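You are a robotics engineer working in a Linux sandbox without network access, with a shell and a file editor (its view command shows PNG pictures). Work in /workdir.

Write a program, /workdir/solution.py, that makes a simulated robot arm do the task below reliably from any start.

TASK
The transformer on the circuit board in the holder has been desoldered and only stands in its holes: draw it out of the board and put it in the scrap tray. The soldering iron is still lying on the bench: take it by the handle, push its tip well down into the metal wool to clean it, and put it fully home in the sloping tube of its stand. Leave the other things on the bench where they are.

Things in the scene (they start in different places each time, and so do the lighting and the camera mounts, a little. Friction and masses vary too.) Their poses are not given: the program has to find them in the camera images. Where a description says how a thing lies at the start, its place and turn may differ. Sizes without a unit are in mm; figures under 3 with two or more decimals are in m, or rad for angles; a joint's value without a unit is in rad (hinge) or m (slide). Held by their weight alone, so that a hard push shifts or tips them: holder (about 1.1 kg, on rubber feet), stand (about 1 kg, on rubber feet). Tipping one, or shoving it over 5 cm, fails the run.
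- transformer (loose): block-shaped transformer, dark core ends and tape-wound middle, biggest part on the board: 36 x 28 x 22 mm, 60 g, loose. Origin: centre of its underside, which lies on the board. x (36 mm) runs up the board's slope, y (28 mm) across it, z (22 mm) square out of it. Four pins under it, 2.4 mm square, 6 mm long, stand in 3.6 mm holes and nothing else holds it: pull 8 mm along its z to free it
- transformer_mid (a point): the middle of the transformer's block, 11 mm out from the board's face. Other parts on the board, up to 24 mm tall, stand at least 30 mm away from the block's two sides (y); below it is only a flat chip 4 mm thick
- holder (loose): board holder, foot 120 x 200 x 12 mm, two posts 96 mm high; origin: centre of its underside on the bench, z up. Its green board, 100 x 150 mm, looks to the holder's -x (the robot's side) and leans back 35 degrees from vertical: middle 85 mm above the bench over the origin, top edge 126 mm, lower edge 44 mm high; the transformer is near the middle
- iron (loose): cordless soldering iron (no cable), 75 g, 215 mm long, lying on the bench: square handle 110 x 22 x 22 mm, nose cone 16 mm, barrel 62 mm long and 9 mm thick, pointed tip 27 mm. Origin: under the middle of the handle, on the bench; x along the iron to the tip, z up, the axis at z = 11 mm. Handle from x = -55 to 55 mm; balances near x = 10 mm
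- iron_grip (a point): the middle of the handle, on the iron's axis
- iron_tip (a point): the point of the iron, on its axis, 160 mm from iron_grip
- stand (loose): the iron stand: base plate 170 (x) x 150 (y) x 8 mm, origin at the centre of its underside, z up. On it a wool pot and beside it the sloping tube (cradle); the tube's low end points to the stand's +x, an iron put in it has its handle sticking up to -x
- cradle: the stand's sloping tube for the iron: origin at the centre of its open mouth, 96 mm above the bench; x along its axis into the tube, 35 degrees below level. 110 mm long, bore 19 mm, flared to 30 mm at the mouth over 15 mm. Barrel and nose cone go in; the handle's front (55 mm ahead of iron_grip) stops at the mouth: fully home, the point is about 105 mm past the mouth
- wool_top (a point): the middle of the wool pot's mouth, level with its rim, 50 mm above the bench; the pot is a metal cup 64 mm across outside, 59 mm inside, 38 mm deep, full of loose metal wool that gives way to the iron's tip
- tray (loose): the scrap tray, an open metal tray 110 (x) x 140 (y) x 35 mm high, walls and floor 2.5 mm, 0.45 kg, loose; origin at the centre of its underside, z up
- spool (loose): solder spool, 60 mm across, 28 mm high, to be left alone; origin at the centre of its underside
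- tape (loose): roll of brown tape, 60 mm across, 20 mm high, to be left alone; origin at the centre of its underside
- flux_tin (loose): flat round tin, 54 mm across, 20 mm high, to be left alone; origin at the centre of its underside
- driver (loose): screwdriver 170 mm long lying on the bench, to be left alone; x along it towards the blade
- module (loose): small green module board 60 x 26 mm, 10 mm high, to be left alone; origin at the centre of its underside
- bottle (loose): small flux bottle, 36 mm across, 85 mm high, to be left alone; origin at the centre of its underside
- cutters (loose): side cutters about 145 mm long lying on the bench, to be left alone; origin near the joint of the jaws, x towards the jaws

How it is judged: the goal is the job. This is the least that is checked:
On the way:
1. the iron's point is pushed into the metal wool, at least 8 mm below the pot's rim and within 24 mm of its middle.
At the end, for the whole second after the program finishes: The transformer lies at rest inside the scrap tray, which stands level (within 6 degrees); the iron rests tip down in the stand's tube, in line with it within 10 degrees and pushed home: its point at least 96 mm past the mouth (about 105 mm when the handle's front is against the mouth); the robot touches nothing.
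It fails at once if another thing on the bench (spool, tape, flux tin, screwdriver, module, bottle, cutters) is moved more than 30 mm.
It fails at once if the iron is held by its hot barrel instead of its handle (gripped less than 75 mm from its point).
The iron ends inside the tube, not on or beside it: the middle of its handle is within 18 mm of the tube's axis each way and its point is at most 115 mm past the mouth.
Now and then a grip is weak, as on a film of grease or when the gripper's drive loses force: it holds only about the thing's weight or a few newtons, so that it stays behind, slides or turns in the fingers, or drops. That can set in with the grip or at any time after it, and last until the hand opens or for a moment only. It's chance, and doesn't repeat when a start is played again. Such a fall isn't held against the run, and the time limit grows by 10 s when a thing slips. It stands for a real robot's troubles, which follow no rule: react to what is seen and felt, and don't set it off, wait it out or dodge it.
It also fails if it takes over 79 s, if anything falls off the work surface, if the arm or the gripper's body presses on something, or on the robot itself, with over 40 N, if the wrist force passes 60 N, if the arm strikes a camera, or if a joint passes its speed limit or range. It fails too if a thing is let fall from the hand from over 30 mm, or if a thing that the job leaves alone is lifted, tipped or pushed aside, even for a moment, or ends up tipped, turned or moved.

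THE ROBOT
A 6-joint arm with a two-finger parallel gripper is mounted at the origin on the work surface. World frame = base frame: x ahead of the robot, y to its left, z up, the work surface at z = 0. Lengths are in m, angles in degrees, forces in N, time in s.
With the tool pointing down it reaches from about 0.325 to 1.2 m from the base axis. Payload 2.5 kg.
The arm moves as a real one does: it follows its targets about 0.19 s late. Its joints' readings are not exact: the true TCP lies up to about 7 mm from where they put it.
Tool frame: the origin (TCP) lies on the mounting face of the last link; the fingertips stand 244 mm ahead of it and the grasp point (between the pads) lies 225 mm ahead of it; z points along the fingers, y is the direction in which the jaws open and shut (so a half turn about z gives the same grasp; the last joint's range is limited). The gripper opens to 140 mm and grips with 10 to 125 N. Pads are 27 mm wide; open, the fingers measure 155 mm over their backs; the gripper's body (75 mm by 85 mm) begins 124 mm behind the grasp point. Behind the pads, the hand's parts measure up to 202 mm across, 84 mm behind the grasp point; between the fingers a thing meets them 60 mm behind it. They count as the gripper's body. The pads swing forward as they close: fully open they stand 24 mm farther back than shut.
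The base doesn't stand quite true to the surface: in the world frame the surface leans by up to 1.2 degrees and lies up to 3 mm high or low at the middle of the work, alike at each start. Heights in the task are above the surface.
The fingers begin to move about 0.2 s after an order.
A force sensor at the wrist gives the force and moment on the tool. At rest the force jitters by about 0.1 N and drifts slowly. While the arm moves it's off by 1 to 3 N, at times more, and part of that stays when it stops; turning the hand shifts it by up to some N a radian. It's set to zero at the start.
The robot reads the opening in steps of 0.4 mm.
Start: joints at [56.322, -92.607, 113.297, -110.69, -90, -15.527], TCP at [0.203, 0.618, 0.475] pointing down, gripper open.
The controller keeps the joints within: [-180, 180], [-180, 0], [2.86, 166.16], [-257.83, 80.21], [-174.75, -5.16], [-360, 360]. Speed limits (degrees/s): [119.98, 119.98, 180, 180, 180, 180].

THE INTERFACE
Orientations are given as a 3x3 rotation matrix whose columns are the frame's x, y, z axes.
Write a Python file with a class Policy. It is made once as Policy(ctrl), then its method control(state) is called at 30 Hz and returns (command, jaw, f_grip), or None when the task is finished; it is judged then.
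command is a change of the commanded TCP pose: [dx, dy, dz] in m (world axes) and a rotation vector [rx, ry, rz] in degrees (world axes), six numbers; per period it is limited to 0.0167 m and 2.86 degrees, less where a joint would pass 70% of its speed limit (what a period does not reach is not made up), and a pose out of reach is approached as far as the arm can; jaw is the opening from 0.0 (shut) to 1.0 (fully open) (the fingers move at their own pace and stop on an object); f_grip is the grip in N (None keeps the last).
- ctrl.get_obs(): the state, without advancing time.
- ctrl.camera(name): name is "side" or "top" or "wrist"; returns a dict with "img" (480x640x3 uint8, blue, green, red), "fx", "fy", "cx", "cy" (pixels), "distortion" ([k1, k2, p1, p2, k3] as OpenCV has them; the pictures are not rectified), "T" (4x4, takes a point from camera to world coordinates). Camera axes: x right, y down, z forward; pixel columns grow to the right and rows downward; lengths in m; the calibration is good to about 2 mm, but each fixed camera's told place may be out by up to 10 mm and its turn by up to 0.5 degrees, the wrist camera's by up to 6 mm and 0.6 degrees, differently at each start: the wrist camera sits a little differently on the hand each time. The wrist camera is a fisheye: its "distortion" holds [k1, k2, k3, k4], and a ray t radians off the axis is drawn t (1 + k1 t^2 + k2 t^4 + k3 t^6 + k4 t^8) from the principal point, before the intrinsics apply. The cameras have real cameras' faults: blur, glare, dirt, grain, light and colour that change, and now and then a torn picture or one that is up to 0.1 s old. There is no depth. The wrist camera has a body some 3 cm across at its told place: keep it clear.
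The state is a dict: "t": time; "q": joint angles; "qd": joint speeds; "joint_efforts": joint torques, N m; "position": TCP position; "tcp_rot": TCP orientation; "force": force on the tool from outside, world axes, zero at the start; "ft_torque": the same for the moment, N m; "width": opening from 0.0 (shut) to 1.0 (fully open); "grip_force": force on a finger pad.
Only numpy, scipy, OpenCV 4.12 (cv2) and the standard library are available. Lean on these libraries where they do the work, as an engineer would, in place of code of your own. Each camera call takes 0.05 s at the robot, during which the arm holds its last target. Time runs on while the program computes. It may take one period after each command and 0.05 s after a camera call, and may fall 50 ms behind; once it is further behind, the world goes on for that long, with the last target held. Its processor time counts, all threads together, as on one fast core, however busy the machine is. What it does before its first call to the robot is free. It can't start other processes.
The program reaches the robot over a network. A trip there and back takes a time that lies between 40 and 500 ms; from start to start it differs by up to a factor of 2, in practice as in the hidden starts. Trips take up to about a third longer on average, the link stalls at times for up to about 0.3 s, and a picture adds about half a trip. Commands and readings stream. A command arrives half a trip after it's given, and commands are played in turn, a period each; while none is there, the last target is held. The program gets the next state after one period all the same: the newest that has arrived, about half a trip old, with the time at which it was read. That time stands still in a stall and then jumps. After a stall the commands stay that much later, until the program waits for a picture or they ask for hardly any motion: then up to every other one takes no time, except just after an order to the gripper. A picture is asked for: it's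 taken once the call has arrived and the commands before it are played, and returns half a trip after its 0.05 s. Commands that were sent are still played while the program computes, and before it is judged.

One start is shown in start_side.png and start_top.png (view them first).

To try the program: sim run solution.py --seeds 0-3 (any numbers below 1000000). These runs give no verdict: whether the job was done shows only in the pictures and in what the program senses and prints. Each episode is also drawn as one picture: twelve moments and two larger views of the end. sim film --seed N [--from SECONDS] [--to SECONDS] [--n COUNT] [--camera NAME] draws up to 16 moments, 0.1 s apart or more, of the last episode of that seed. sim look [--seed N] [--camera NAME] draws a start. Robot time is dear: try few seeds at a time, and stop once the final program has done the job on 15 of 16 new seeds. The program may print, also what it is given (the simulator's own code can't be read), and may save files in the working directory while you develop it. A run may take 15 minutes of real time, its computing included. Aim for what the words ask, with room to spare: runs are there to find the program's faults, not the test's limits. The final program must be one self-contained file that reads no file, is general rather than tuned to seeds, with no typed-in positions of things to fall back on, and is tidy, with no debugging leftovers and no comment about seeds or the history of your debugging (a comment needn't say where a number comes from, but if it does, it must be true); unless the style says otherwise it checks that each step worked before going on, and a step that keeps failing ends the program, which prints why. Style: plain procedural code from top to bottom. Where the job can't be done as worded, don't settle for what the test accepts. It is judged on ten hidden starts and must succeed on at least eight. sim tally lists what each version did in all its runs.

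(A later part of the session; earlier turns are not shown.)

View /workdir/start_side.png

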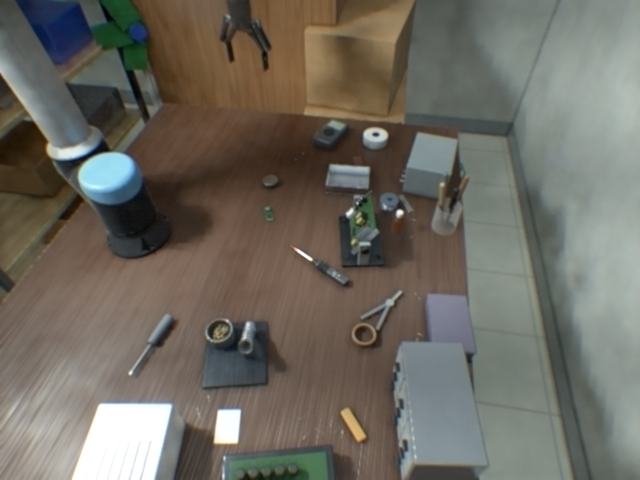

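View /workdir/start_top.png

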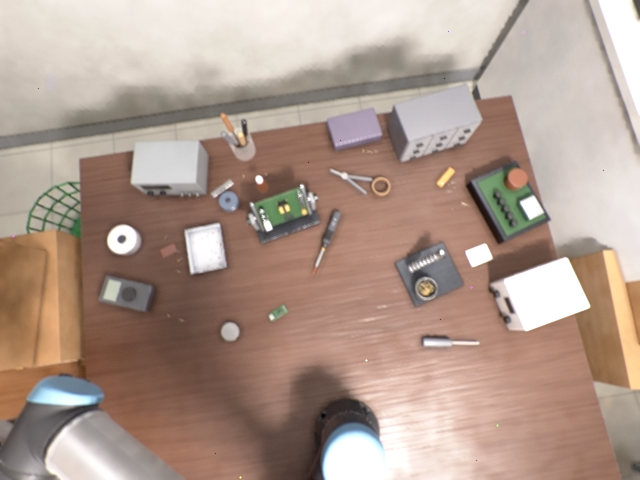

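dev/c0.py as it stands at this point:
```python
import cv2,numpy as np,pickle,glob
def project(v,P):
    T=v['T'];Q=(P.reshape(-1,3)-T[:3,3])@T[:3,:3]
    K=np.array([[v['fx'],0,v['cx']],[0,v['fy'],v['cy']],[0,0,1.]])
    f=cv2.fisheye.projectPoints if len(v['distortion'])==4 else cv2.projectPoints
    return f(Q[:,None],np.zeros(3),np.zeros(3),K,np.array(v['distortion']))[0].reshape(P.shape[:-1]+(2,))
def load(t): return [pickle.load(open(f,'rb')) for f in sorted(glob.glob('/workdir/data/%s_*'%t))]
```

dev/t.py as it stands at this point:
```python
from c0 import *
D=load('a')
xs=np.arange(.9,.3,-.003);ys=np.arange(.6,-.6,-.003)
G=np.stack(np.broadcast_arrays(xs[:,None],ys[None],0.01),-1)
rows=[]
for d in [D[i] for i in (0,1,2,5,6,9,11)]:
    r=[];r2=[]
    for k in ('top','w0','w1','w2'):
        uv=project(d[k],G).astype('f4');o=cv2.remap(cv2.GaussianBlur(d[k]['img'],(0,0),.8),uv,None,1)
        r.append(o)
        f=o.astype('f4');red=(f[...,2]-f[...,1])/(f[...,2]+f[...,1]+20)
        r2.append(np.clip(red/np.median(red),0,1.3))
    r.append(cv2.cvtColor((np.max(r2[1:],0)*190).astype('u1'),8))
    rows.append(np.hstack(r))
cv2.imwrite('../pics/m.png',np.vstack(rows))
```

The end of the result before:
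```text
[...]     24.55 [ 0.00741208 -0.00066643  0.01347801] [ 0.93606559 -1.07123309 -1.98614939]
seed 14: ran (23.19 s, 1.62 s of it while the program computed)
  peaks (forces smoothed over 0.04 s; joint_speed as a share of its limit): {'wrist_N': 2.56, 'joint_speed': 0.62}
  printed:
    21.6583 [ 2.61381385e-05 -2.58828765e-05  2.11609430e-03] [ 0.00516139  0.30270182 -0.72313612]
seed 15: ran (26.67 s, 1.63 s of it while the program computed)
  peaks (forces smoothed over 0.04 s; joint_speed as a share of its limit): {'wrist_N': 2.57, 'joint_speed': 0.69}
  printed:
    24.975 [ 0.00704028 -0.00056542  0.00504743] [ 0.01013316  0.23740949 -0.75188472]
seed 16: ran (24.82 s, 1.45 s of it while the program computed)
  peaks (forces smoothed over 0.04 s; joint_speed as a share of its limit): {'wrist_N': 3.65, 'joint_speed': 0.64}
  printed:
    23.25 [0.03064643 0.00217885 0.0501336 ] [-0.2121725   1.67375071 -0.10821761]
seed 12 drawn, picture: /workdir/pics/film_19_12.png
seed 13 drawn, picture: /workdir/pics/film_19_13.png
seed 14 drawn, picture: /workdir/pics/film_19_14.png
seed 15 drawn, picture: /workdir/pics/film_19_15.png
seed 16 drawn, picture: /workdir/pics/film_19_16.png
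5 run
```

```bash
cd /workdir/dev; python3 - <<'E'
from c0 import *
D=load('b')
ks='s0 s1 s2 s3 h0 h1 h2 i1 i0'.split()
cv2.imwrite('../pics/m.png',np.vstack([np.hstack([D[2][k]['img'] for k in ks[i:i+3]]) for i in (0,3,6)]))
cv2.imwrite('../pics/m2.png',np.vstack([np.hstack([cv2.resize(D[i][k]['img'][170:330,220:440],None,fx=3,fy=3,interpolation=cv2.INTER_CUBIC) for i in (0,1,3)]) for k in ('h2','s2','i1')]))
for d in D:
  L=d['log'];print([ (d[k]['st']['position']-min(L,key=lambda l:abs(l[0]['t']-d[k]['st']['t']+.01))[1]).round(4) for k in ('s1','h1','i1')])
E
```

View /workdir/pics/m.png

View /workdir/pics/m2.png

```text
[array([-0.0003, -0.0014,  0.0005]), array([-0.0005, -0.0002,  0.0005]), array([-0.    , -0.    ,  0.0002])]
[array([ 0.0003, -0.0014,  0.0005]), array([ 0.0103, -0.0007,  0.026 ]), array([ 0.007 , -0.0005,  0.002 ])]
[array([-0.    , -0.0015,  0.0005]), array([ 0.0051, -0.0019,  0.0149]), array([ 0.0039, -0.0011,  0.0027])]
[array([ 0.0003, -0.0014,  0.0005]), array([ 0.01  , -0.0011,  0.0256]), array([ 0.0069, -0.0005,  0.0005])]
[array([ 0.0001, -0.0015,  0.0006]), array([0.0315, 0.0025, 0.0586]), array([0.0305, 0.0022, 0.0478])]
```

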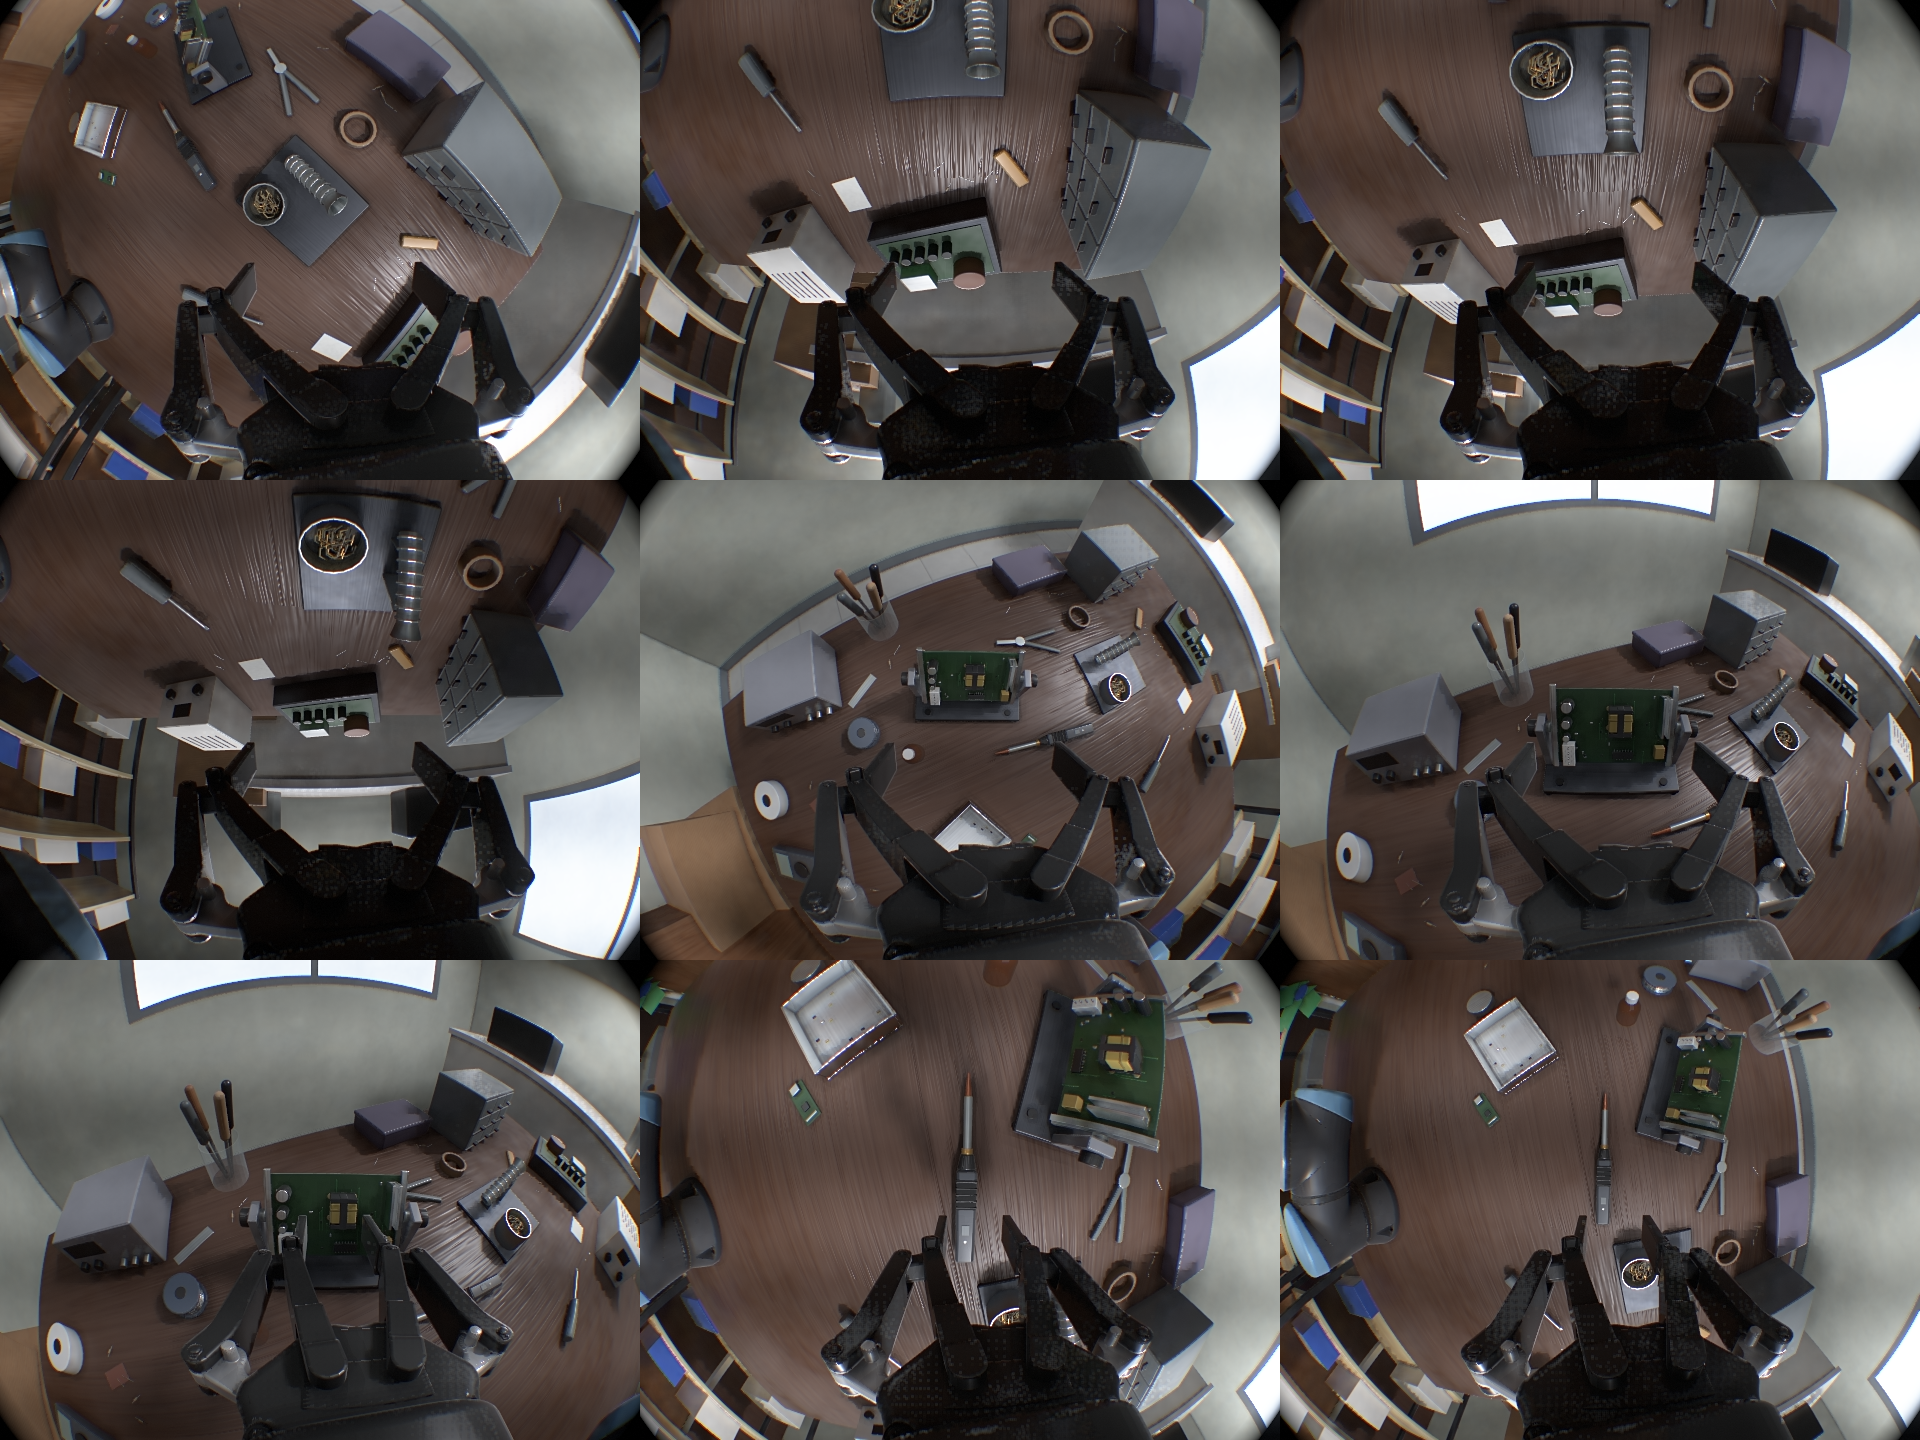

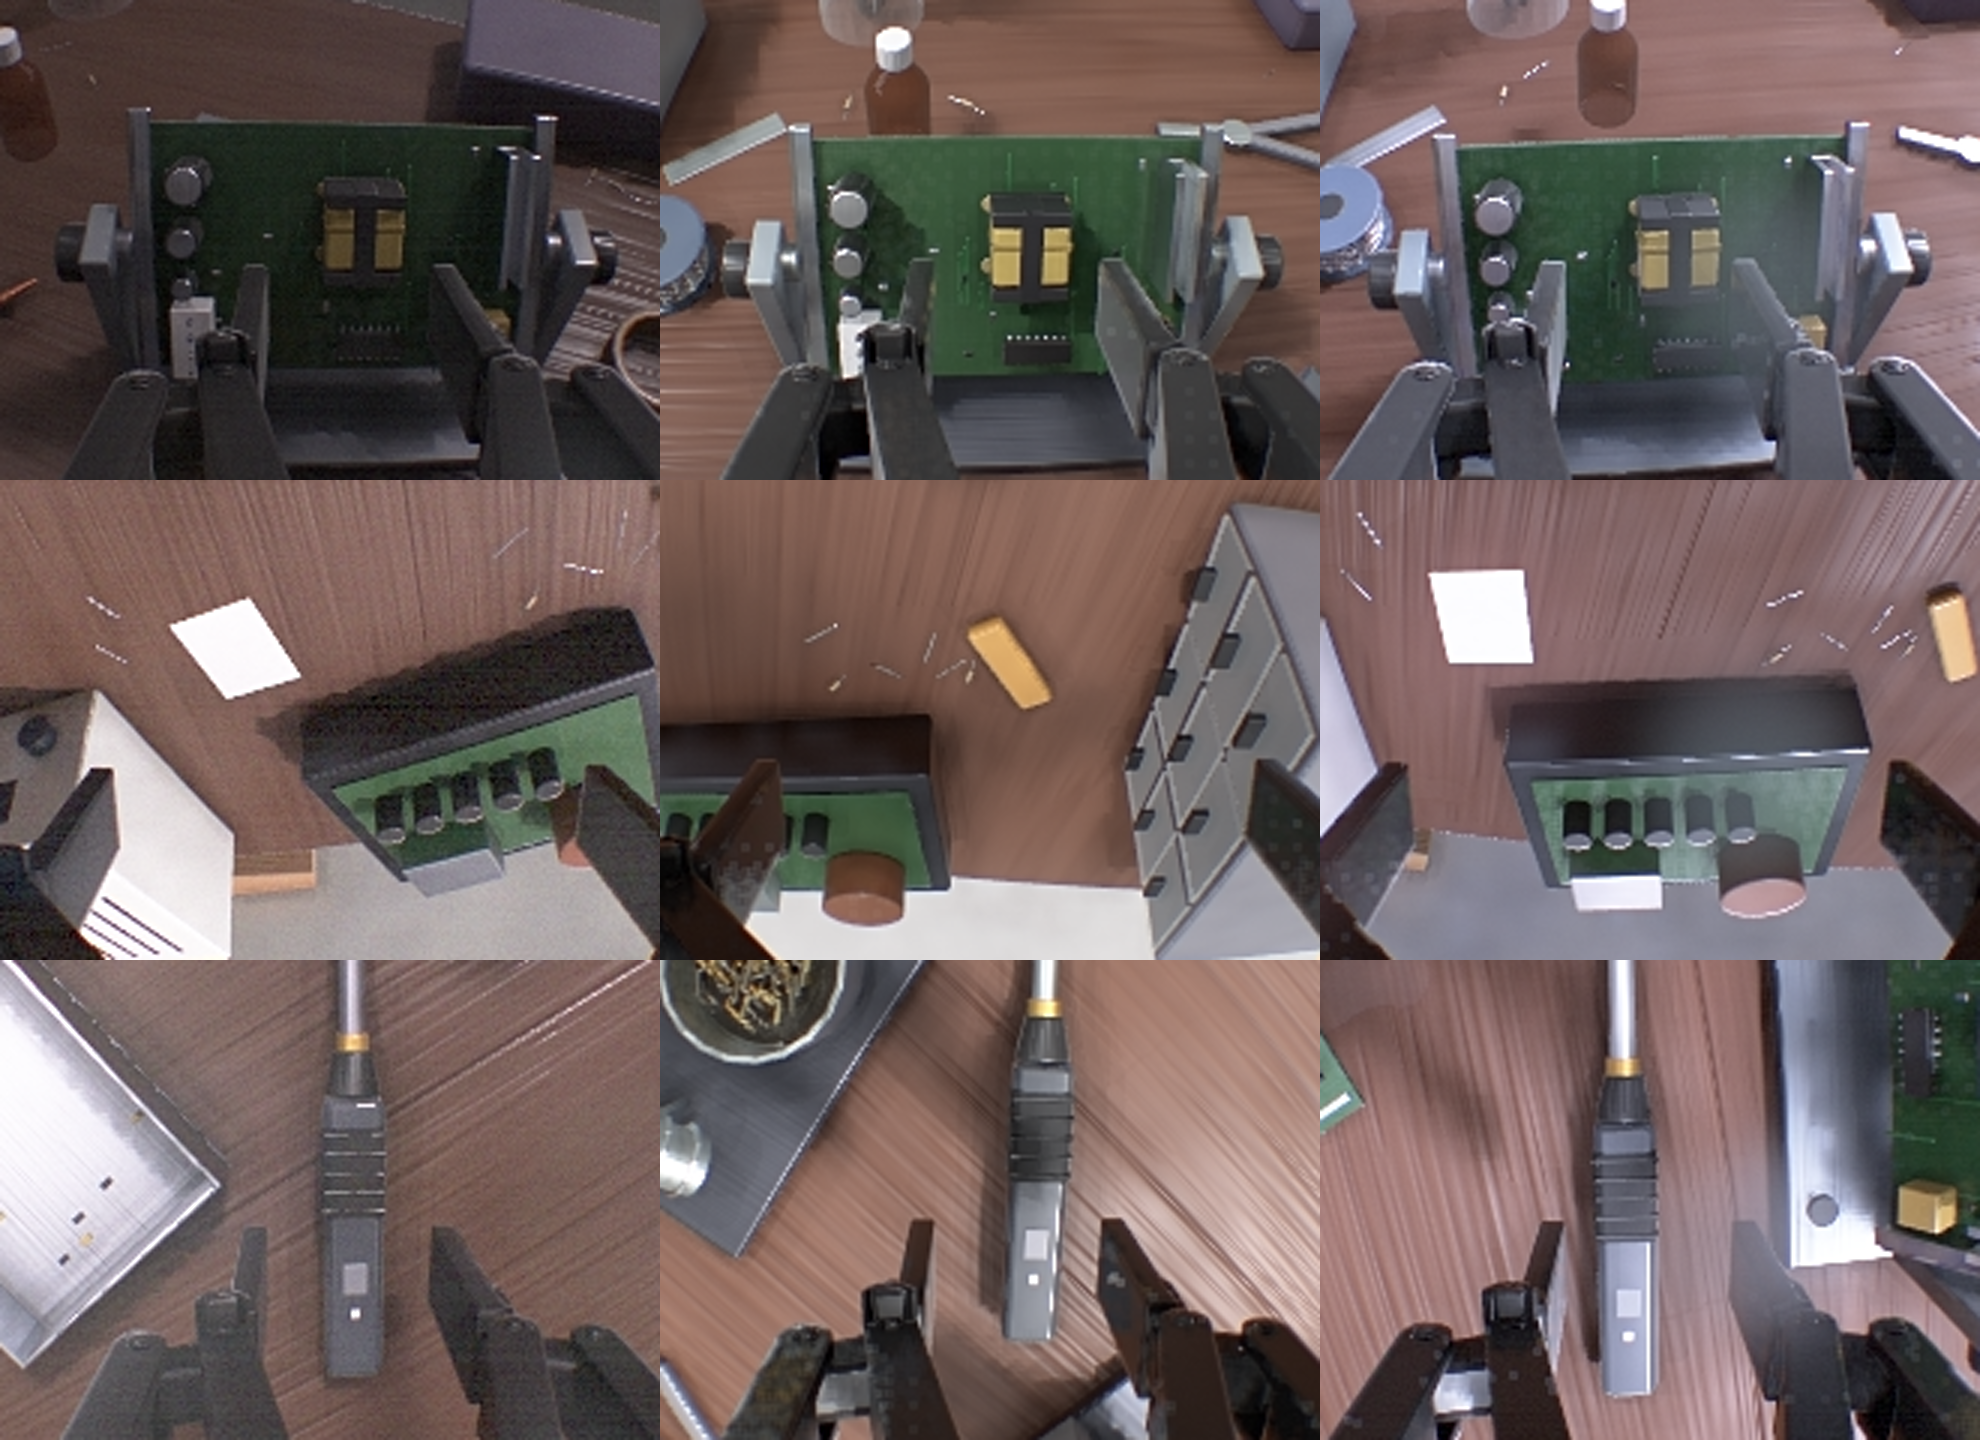

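```bash
cd /workdir/dev; python3 - <<'E'
from c0 import *
D=load('b')
def z(im,x,y,w=130,h=160,f=4): return cv2.resize((255*(im[y:y+h,x:x+w]/255)**.7).astype('u1'),None,fx=f,fy=f,interpolation=cv2.INTER_CUBIC)
cv2.imwrite('../pics/m.png',np.vstack([np.hstack([z(D[i]['s2']['img'],220,5,160,160) for i in (0,1,3)]),np.hstack([z(D[i]['s0']['img'],225,115,160,160) for i in (0,1,3)])]))
out=[]
for i in (1,3):
  v=D[i]['w1'];st=v['st'];im=z(v['img'],150,250,400,130,5)
  for s in(-1,1):
    for x in(-.0135,.0135):
      for y in(.07,.0775):
        for zz in(.22,.155):
          uv=project(v,(st['position']+st['tcp_rot']@[x,s*y,zz])[None])[0];cv2.circle(im,np.int32((uv+.5-[150,250])*5),3,(0,255,255),-1)
  out.append(im)
cv2.imwrite('../pics/m2.png',np.vstack(out))
E
```

View /workdir/pics/m.png

View /workdir/pics/m2.png

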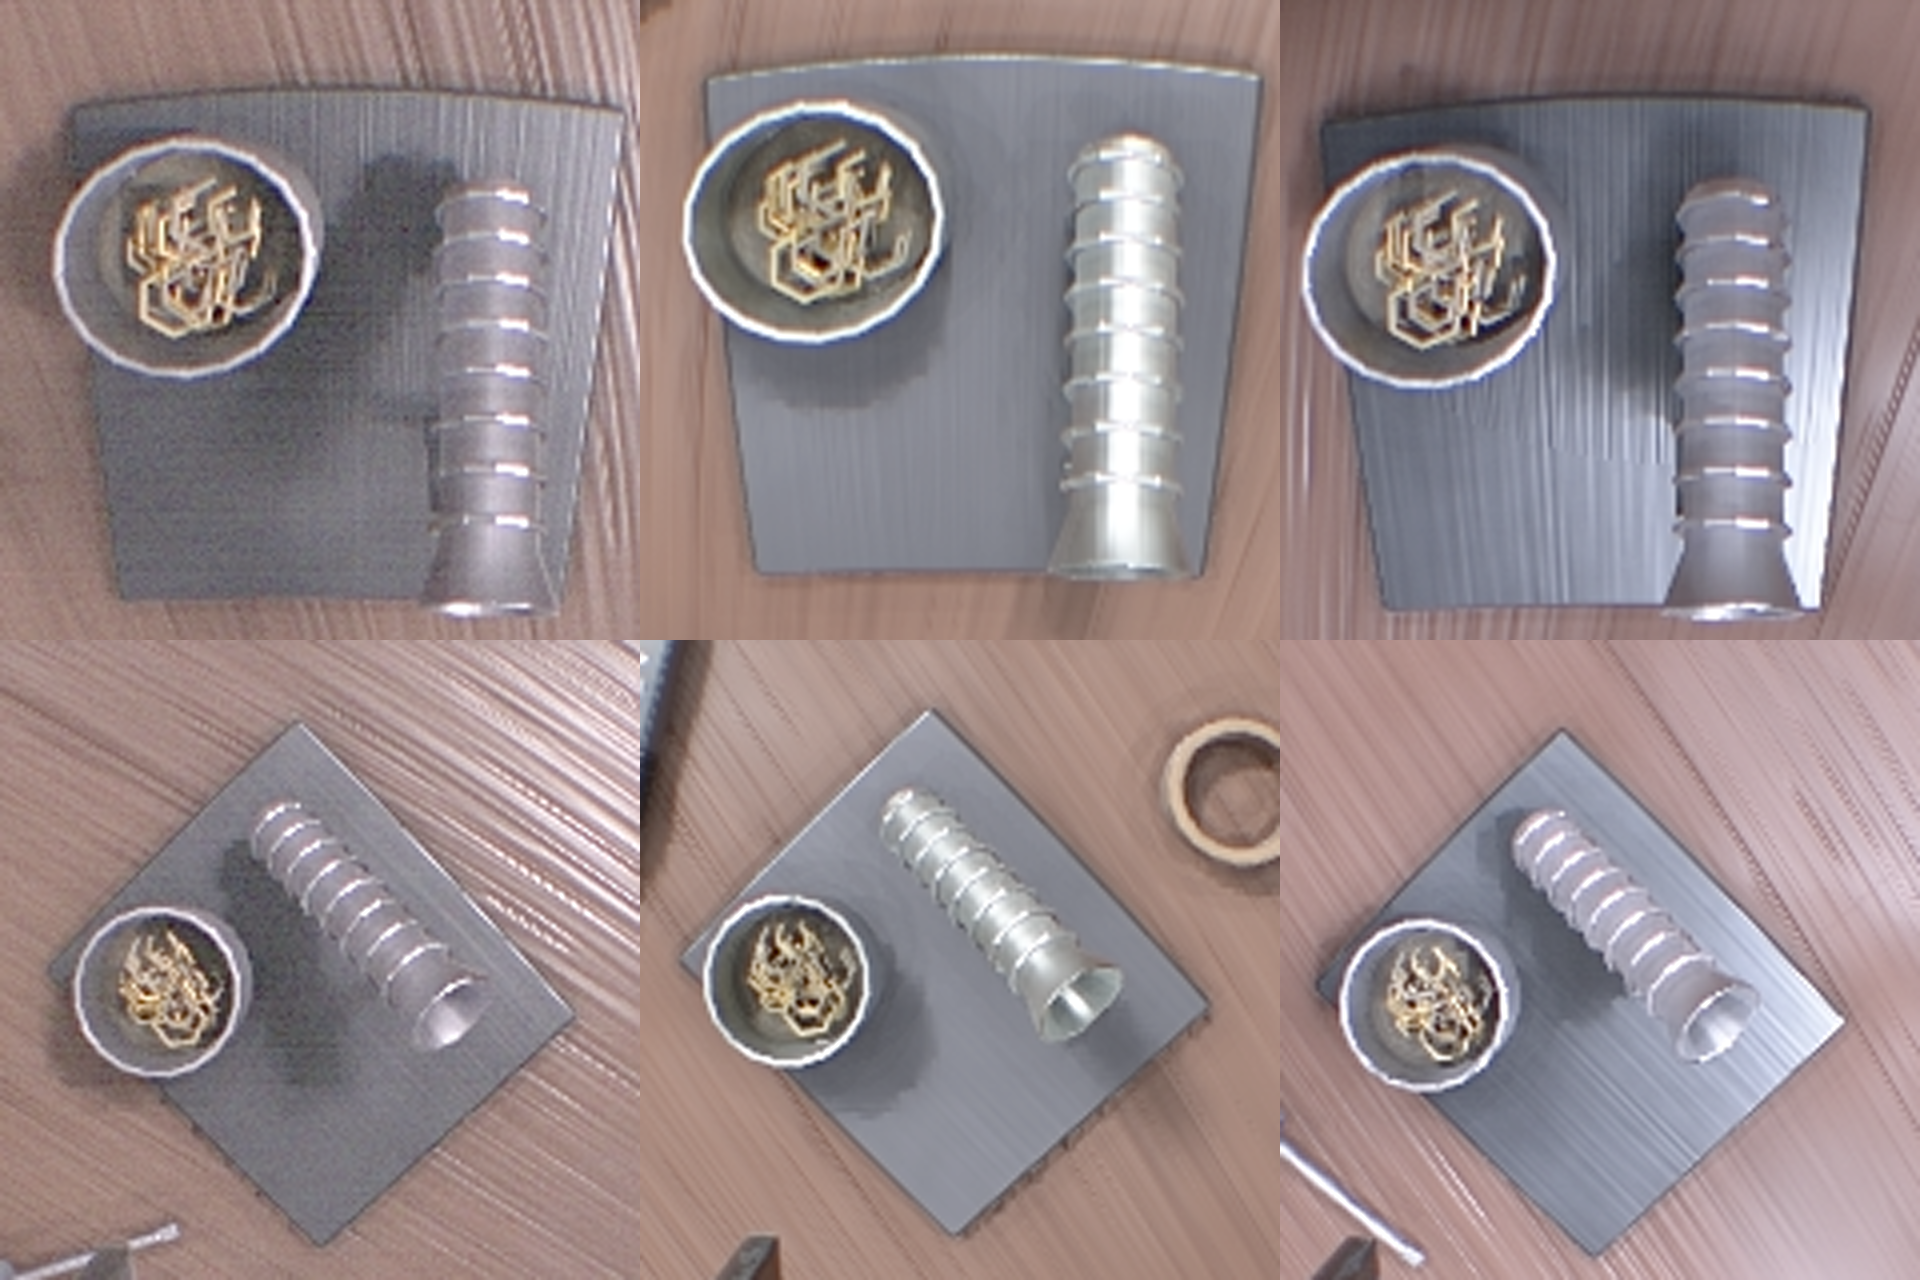

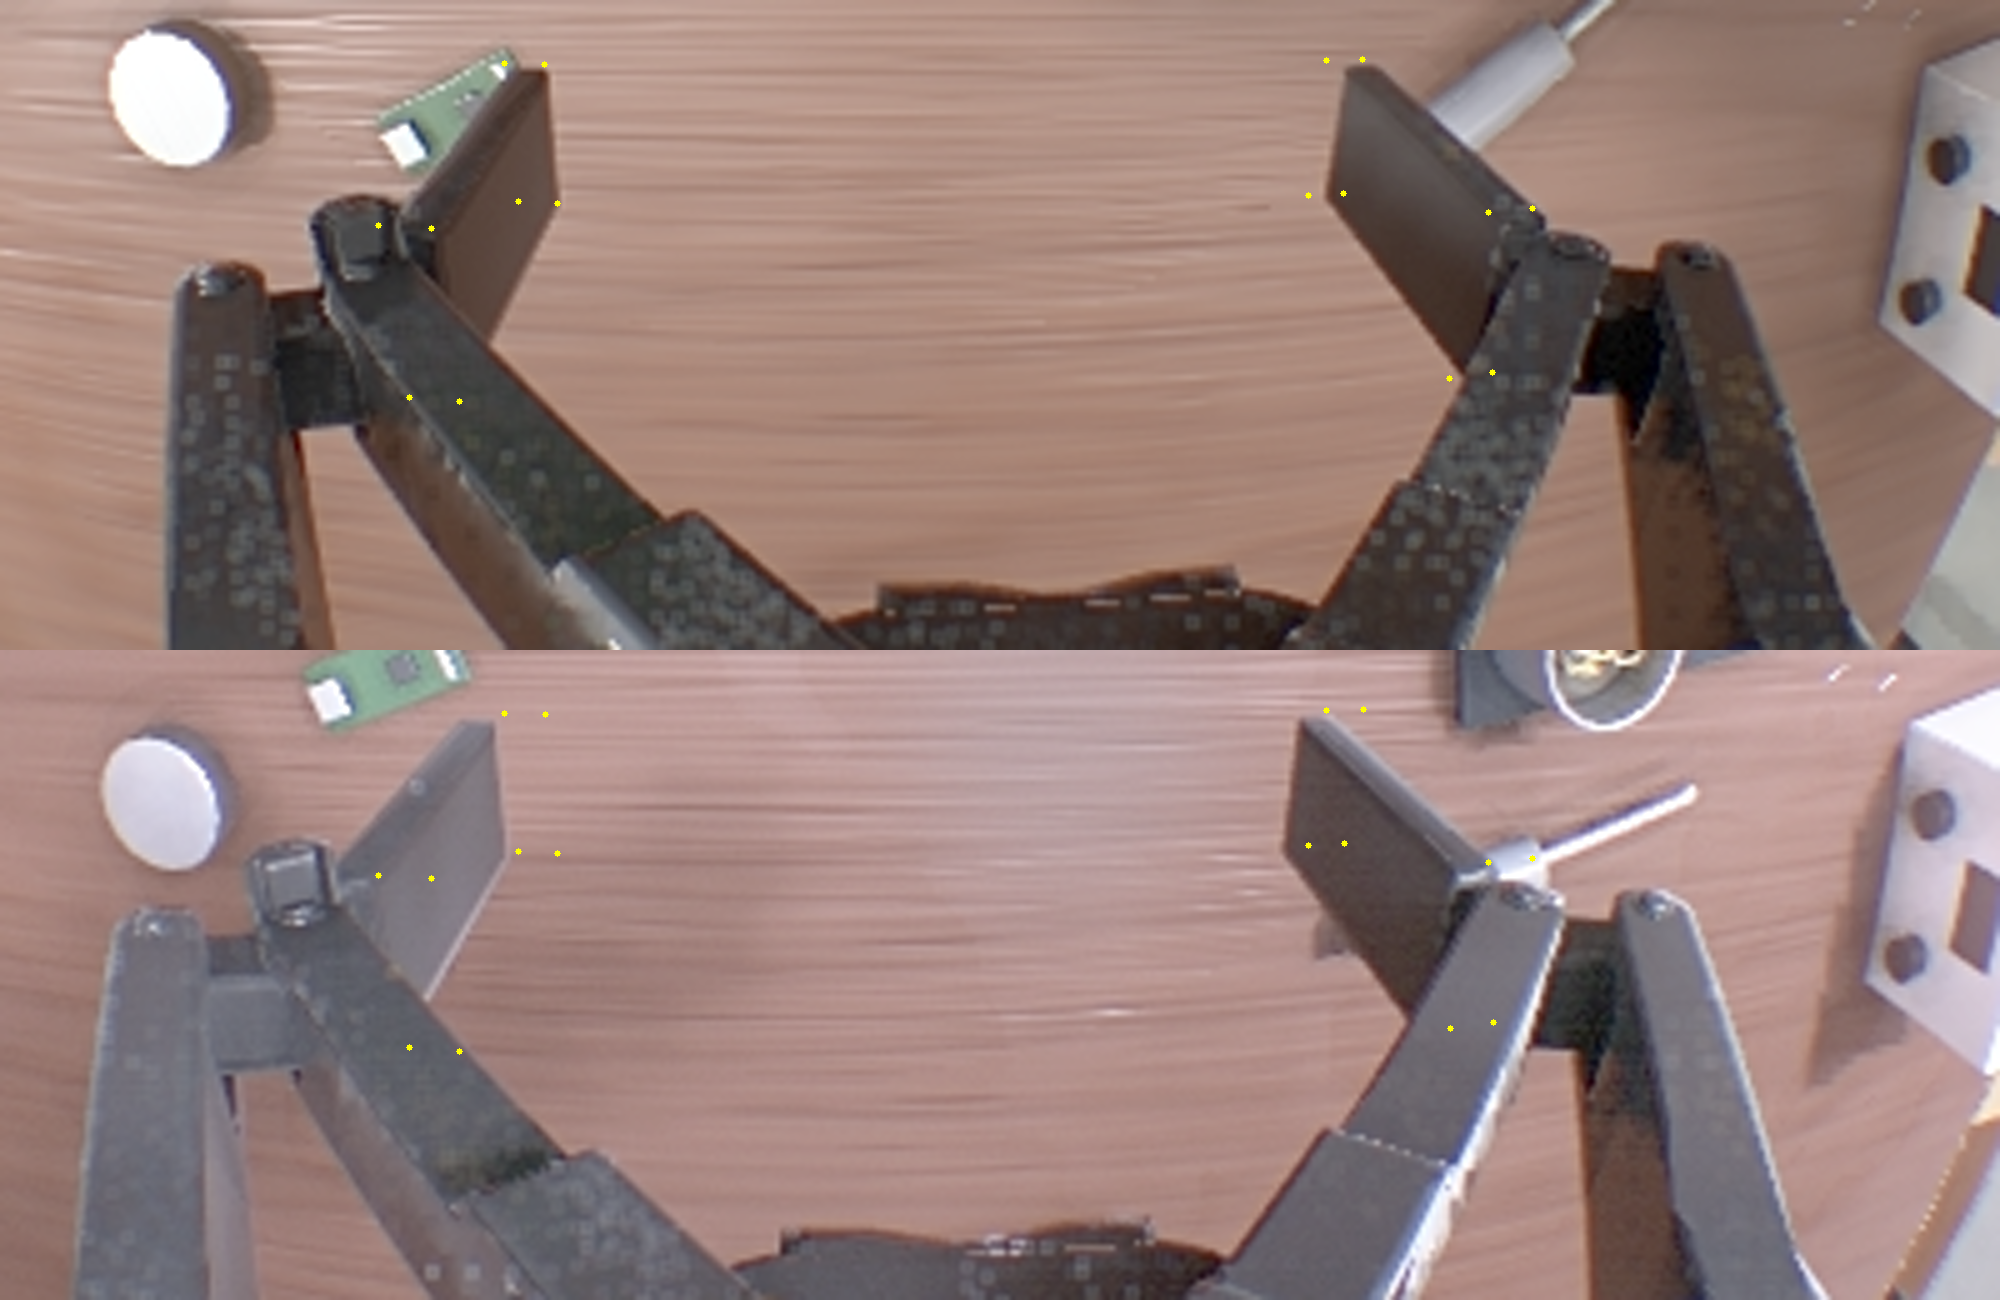

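```bash
cd /workdir/dev; cat > vis.py <<'E'
import cv2
import numpy as np
from scipy import ndimage, optimize
from scipy.spatial.transform import Rotation

MM = 0.001
STEP, RIDGE = 0, 1

def frame(pos=(0, 0, 0), yaw=0.0, pitch=0.0):
    T = np.eye(4)
    T[:3, :3] = Rotation.from_euler("ZY", [yaw, pitch], degrees=True).as_matrix()
    T[:3, 3] = pos
    return T

def twist(v):
    T = np.eye(4)
    T[:3, :3] = Rotation.from_rotvec(v[3:]).as_matrix()
    T[:3, 3] = v[:3]
    return T

def apply(T, points):
    return np.asarray(points, float) @ T[:3, :3].T + T[:3, 3]

inv = np.linalg.inv
def unit(v):
    return v / np.linalg.norm(v, axis=-1, keepdims=True)

def project(view, points):
    local = apply(inv(view["T"]), points.reshape(-1, 3))[:, None]
    K = np.array([[view["fx"], 0, view["cx"]], [0, view["fy"], view["cy"]], [0, 0, 1.0]])
    lens = np.asarray(view["distortion"], float)
    model = cv2.fisheye.projectPoints if len(lens) == 4 else cv2.projectPoints
    return model(local, np.zeros(3), np.zeros(3), K, lens)[0].reshape(*points.shape[:-1], 2)

def features(img):
    b, g, r = cv2.split(np.log(cv2.GaussianBlur(img.astype(np.float32), (0, 0), 0.6) + 12))
    return cv2.merge([(b + 2 * g + r) / 4, 2 * (r - g), (g + r) / 2 - b])

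def line(a, b, kind=STEP, gap=3.0):
    a, b = np.array(a, float), np.array(b, float)
    n = max(1, round(np.linalg.norm(b - a) / gap))
    points = a + (np.arange(n)[:, None] + 0.5) / n * (b - a)
    return np.c_[points, np.tile([*unit(b - a), kind], (n, 1))]

def placed(T, edges):
    return np.c_[apply(T, edges[:, :3]), edges[:, 3:6] @ T[:3, :3].T, edges[:, 6]]

def box(eye, lo, hi, gap=3.0):
    lo, hi = np.array(lo, float), np.array(hi, float)
    edges = []
    for k in range(3):
        i, j = (k + 1) % 3, (k + 2) % 3
        for u, facing_u in ((lo[i], eye[i] < lo[i]), (hi[i], eye[i] > hi[i])):
            for v, facing_v in ((lo[j], eye[j] < lo[j]), (hi[j], eye[j] > hi[j])):
                if facing_u or facing_v:
                    a, b = lo.copy(), hi.copy()
                    a[[i, j]] = b[[i, j]] = u, v
                    edges.append(line(a, b, gap=gap))
    return np.vstack(edges)

def ring(x, radius, kind, eye=None):
    a = np.linspace(0, 2 * np.pi, int(2.5 * radius), endpoint=False)
    c, s, o = np.cos(a), np.sin(a), np.zeros_like(a)
    edges = np.c_[o + x, radius * c, radius * s, o, -s, c, o + kind]
    return edges if eye is None else edges[np.c_[c, s] @ unit(eye[1:]) > 0.4]

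def flanks(eye, x0, r0, x1, r1):
    side = unit(np.cross(eye, [1, 0, 0]))
    return np.vstack([line([x0, 0, 0] + s * r0 * side, [x1, 0, 0] + s * r1 * side) for s in (-1, 1)])

def unhidden(edges, eye, balls):
    balls = np.array(balls, float)
    rays = edges[:, :3] - eye
    depth = np.linalg.norm(rays, axis=1)[:, None]
    along = rays / depth @ (balls[:, :3] - eye).T
    miss = ((balls[:, :3] - eye) ** 2).sum(1) - along ** 2
    return edges[~((miss < balls[:, 3] ** 2) & (along < depth)).any(1)]

def responses(view, T, model, reach):
    eye = apply(inv(T), view["T"][:3, 3]) / MM
    edges = model(eye)
    if len(view.get("balls",[])):
        balls = np.c_[apply(inv(T), view["balls"][:, :3]), view["balls"][:, 3]] / MM
        edges = unhidden(edges, eye, balls)
    points = edges[:, :3] * MM
    uv = project(view, apply(T, points))
    along = project(view, apply(T, points + MM * edges[:, 3:6])) - uv
    ok = (np.abs(uv - [320, 240]) < [310, 234]).all(1) & (np.linalg.norm(along, axis=1) > 0.12)
    points, uv, along, kind = points[ok], uv[ok], unit(along[ok]), edges[ok, 6]
    normal = along @ [[0, 1], [-1, 0]]
    d = np.arange(-2 * reach - 6, 2 * reach + 7) / 2
    grid = uv[:, None] + d[:, None] * normal[:, None]
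    profile = sum(cv2.remap(view["features"], (grid + s * along[:, None]).astype(np.float32), None,
                            cv2.INTER_LINEAR, borderMode=cv2.BORDER_REPLICATE) for s in (-2, -1, 0, 1, 2)) / 5
    step = np.linalg.norm(ndimage.gaussian_filter1d(profile, 1.2, axis=1, order=1), axis=2) * 2
    ridge = np.maximum(-ndimage.gaussian_filter1d(profile[..., 0], 2.0, axis=1, order=2, truncate=5), 0) * 6
    strength = np.where(kind[:, None] == RIDGE, ridge, step)[:, 6:-6]
    J = np.stack([((project(view, apply(T @ twist(1e-4 * e), points)) - uv) * normal).sum(1) / 1e-4
                  for e in np.eye(6)], 1)
    return strength / (strength + 0.12), J, uv, normal

def fit(model, views, T0, spread, reach=12, dbg=None):
    spread = np.r_[np.array(spread[:3]) * MM, np.radians(spread[3:])]
    def measure(x, reach):
        parts = [responses(v, T0 @ twist(x * spread), model, reach) for v in views]
        if dbg is not None: dbg[:]=parts
        return np.vstack([p[0] for p in parts]), np.vstack([p[1] for p in parts]) * spread
    x = np.zeros(6)
    if reach:
        R, J = measure(x, reach)
        rng = np.random.default_rng(0)
        rows = np.arange(len(R))
        best = np.zeros((1, 6))
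        for size, blur in ((1.2, 3), (0.5, 2.5), (0.25, 1.5), (0.12, 1)):
            soft = ndimage.gaussian_filter1d(R, blur, axis=1)
            tries = np.vstack([best, best[rng.integers(len(best), size=1200)] + size * rng.normal(size=(1200, 6))])
            cols = np.clip(np.rint(2 * (tries @ J.T + reach)), 0, 4 * reach).astype(int)
            score = soft[rows, cols].mean(1) - 0.001 * (tries ** 2).sum(1)
            best = tries[np.argsort(-score)[:12]]
        x = best[0]
    for reach in (3, 2, 2):
        R, J = measure(x, reach)
        rows = np.arange(len(R))
        k = 1 + (R * np.exp(-0.5 * (np.linspace(-1, 1, R.shape[1])) ** 2 * .5))[:, 1:-1].argmax(1)
        a, b, c = R[rows, k - 1], R[rows, k], R[rows, k + 1]
        offset = (k + np.clip(0.5 * (a - c) / np.minimum(a - 2 * b + c, -1e-6), -1, 1)) / 2 - reach
        weight = b * (b >= np.maximum(a, c))
        dx = np.zeros(6)
        for _ in range(8):
            w = weight / (1 + ((J @ dx - offset) / 0.6) ** 2)
            dx = np.linalg.solve(J.T * w @ J + np.eye(6), J.T @ (w * offset) - x)
        x = x + dx
    hit = (weight > 0.2) & (np.abs(J @ dx - offset) < 0.8)
    return T0 @ twist(x * spread), hit.mean()
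E
cat > dv.py <<'E'
from vis import *
from c0 import load
np.set_printoptions(precision=2,suppress=True,linewidth=200)
def pads(eye,hw=70,zt=220,th=6.5,hx=13.5):
    E=[]
    for s in(-1,1):
        y=s*hw
        E+=[line([-hx+1,y,zt],[hx-1,y,zt],gap=1.5),line([-hx,y,zt-2],[-hx,y,zt-40],gap=2),line([hx,y+s*th,zt-3],[hx,y+s*th,zt-50],gap=3),line([hx,y+s,zt],[hx,y+s*(th-1.5),zt],gap=1)]
    return np.vstack(E)
def tcp(v):
    T=np.eye(4);T[:3,:3]=v['st']['tcp_rot'];T[:3,3]=v['st']['position'];return T
NOM=None
def prep(d):
    global NOM
    ks=[k for k in d if isinstance(d[k],dict) and 'img' in d[k] and len(d[k]['distortion'])==4]
    for k in ks: d[k]['features']=features(d[k]['img'])
    if NOM is None: NOM=inv(tcp(d['w0']))@d['w0']['T']
    return ks
def calib(d,ks,model=pads,dbg=None):
    vs=[dict(d[k],T=np.eye(4)) for k in ks]
    C=frame(NOM[:3,3])
    T,q=fit(lambda e:placed(frame(-NOM[:3,3]/MM),model(e)),vs,inv(NOM)@C,[3.5,3.5,3.5,.35,.35,.35],14,dbg)
    return C@inv(T),q
def tw(T): return np.r_[T[:3,3]/MM,Rotation.from_matrix(T[:3,:3]).as_rotvec(degrees=True)]
def draw(v,uv,f=4,size=150):
    c=np.int32(np.clip((uv.min(0)+uv.max(0))/2-size/2,0,[640-size,480-size]))
    im=cv2.resize((255*(v['img'][c[1]:c[1]+size,c[0]:c[0]+size]/255)**.7).astype('u1'),None,fx=f,fy=f,interpolation=cv2.INTER_CUBIC)
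    for p in uv: cv2.circle(im,np.int32(((p-c+.5)*f-.5)*16),16,(0,255,255),-1,shift=4)
    return im
def tile(ims,n,name='m'):
    ims=ims+[ims[0]*0]*(-len(ims)%n)
    cv2.imwrite('/workdir/pics/%s.png'%name,np.vstack([np.hstack(ims[i:i+n]) for i in range(0,len(ims),n)]))
E
cat > t.py <<'E'
from dv import *
import dv,time
ims=[]
for d in load('b')+load('a'):
    prep(d);dbg=[];t=time.process_time()
    M,q=calib(d,['w0','w1','w2'],dbg=dbg);t=time.process_time()-t
    G=frame([0,0,.22]);e=tw(inv(G)@M@inv(dv.NOM)@G)
    ones=[tw(inv(G)@calib(d,[k])[0]@inv(dv.NOM)@G)[:3]-e[:3] for k in('w0','w1','w2')]
    print(e,(M[:3,3]-dv.NOM[:3,3])/MM,round(q,2),round(t,2),*ones)
    ims.append(draw(d['w1'],dbg[1][2],3,240)[250:480])
tile(ims[:15],3)
E
python3 t.py
```

View /workdir/pics/m.png

```text
[ 2.02  0.64  3.55 -0.35  0.06  0.42] [1.95 0.01 3.57] 0.59 0.08 [1.01 0.32 0.11] [ 0.05  0.03 -0.11] [-0.82  0.08 -0.15]
[-0.57 -1.85  5.58 -0.11 -0.09  0.13] [-0.23 -2.04  5.74] 0.53 0.11 [0.02 0.08 0.53] [ 0.37  0.02 -0.5 ] [ 0.09 -0.01 -0.63]
[-3.39  3.04  7.1  -0.11 -0.06  0.15] [-3.14  2.85  7.22] 0.64 0.1 [ 1.05 -0.97 -1.82] [ 1.19  0.06 -0.29] [ 1.01 -1.06 -2.62]
[-0.9   7.42  6.44 -0.43  0.1   0.32] [-1.17  6.37  6.42] 0.65 0.13 [-0.18 -0.68 -1.43] [ 1.03  0.22 -0.16] [-0.17 -0.07 -0.32]
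[ 2.82  2.47  6.09 -0.18  0.14  0.16] [2.38 2.08 5.94] 0.59 0.12 [ 0.09 -0.57 -1.02] [ 0.71  0.15 -0.6 ] [ 0.11  0.06 -0.09]
[ 3.13  0.17  4.66 -0.09  0.02  0.21] [3.13 0.16 4.67] 0.74 0.13 [ 0.09 -0.05 -0.19] [0.11 0.04 0.  ] [-0.13  0.    0.02]
[ 2.22  5.84  3.56 -0.08 -0.03 -0.03] [2.32 5.5  3.63] 0.81 0.13 [-0.01 -0.01 -0.  ] [ 0.34 -0.26  0.21] [-0.42 -0.29  0.12]
[ 3.92  0.68  2.43  0.32  0.07 -0.22] [3.6  1.47 2.23] 0.63 0.13 [ 0.29 -0.29  0.14] [-0.05 -0.42  0.1 ] [ 0.25 -0.11 -0.59]
[-0.67  1.89  5.48  0.11  0.   -0.21] [-0.74  1.97  5.45] 0.51 0.12 [-1.25 -0.13  0.47] [ 0.22  0.05 -0.91] [0.16 0.07 0.2 ]
[-1.2   1.71 -2.32 -0.11 -0.05  0.18] [-0.98  1.59 -2.22] 0.56 0.13 [-0.17 -0.1  -0.06] [ 0.09 -0.16 -0.1 ] [ 0.04  0.02 -0.08]
[-4.94  0.41  1.05  0.42 -0.16 -0.42] [-4.51  1.28  1.15] 0.63 0.13 [ 0.96  0.28 -2.53] [ 0.57 -0.39 -0.47] [ 0.76 -0.35 -0.07]
[-0.95  2.97  4.34 -0.15  0.03  0.25] [-0.98  2.8   4.34] 0.68 0.14 [ 0.24 -0.05 -0.32] [ 0.33 -0.03 -0.25] [-0.41 -0.02  0.24]
[ 0.41  0.15  6.62 -0.01  0.02  0.2 ] [0.4  0.42 6.59] 0.6 0.13 [ 0.12 -0.02  0.24] [-0.15  0.13 -0.51] [-0.02 -0.09 -0.15]
[ 1.26  3.09  2.75  0.11  0.12 -0.22] [0.76 3.15 2.54] 0.69 0.14 [ 0.35  0.05 -0.21] [ 0.06  0.06 -0.1 ] [0.46 0.61 1.29]
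[-0.61 -0.98  4.64  0.2  -0.12 -0.05] [-0.19 -0.34  4.76] 0.66 0.13 [-0.01  0.17  0.15] [-0.11 -0.16 -0.14] [ 0.19 -0.08 -0.16]
[ 3.55  5.57 -0.01 -0.26 -0.03 -0.01] [3.64 4.63 0.11] 0.58 0.13 [ 0.02 -0.02  0.04] [ 0.1  -0.02  0.03] [0.03 0.   0.1 ]
[ 4.22 -0.76  0.81 -0.13  0.16  0.2 ] [ 3.7  -0.91  0.61] 0.56 0.13 [0.05 0.04 0.22] [ 0.02 -0.    0.14] [-0.05 -0.08 -0.47]
```

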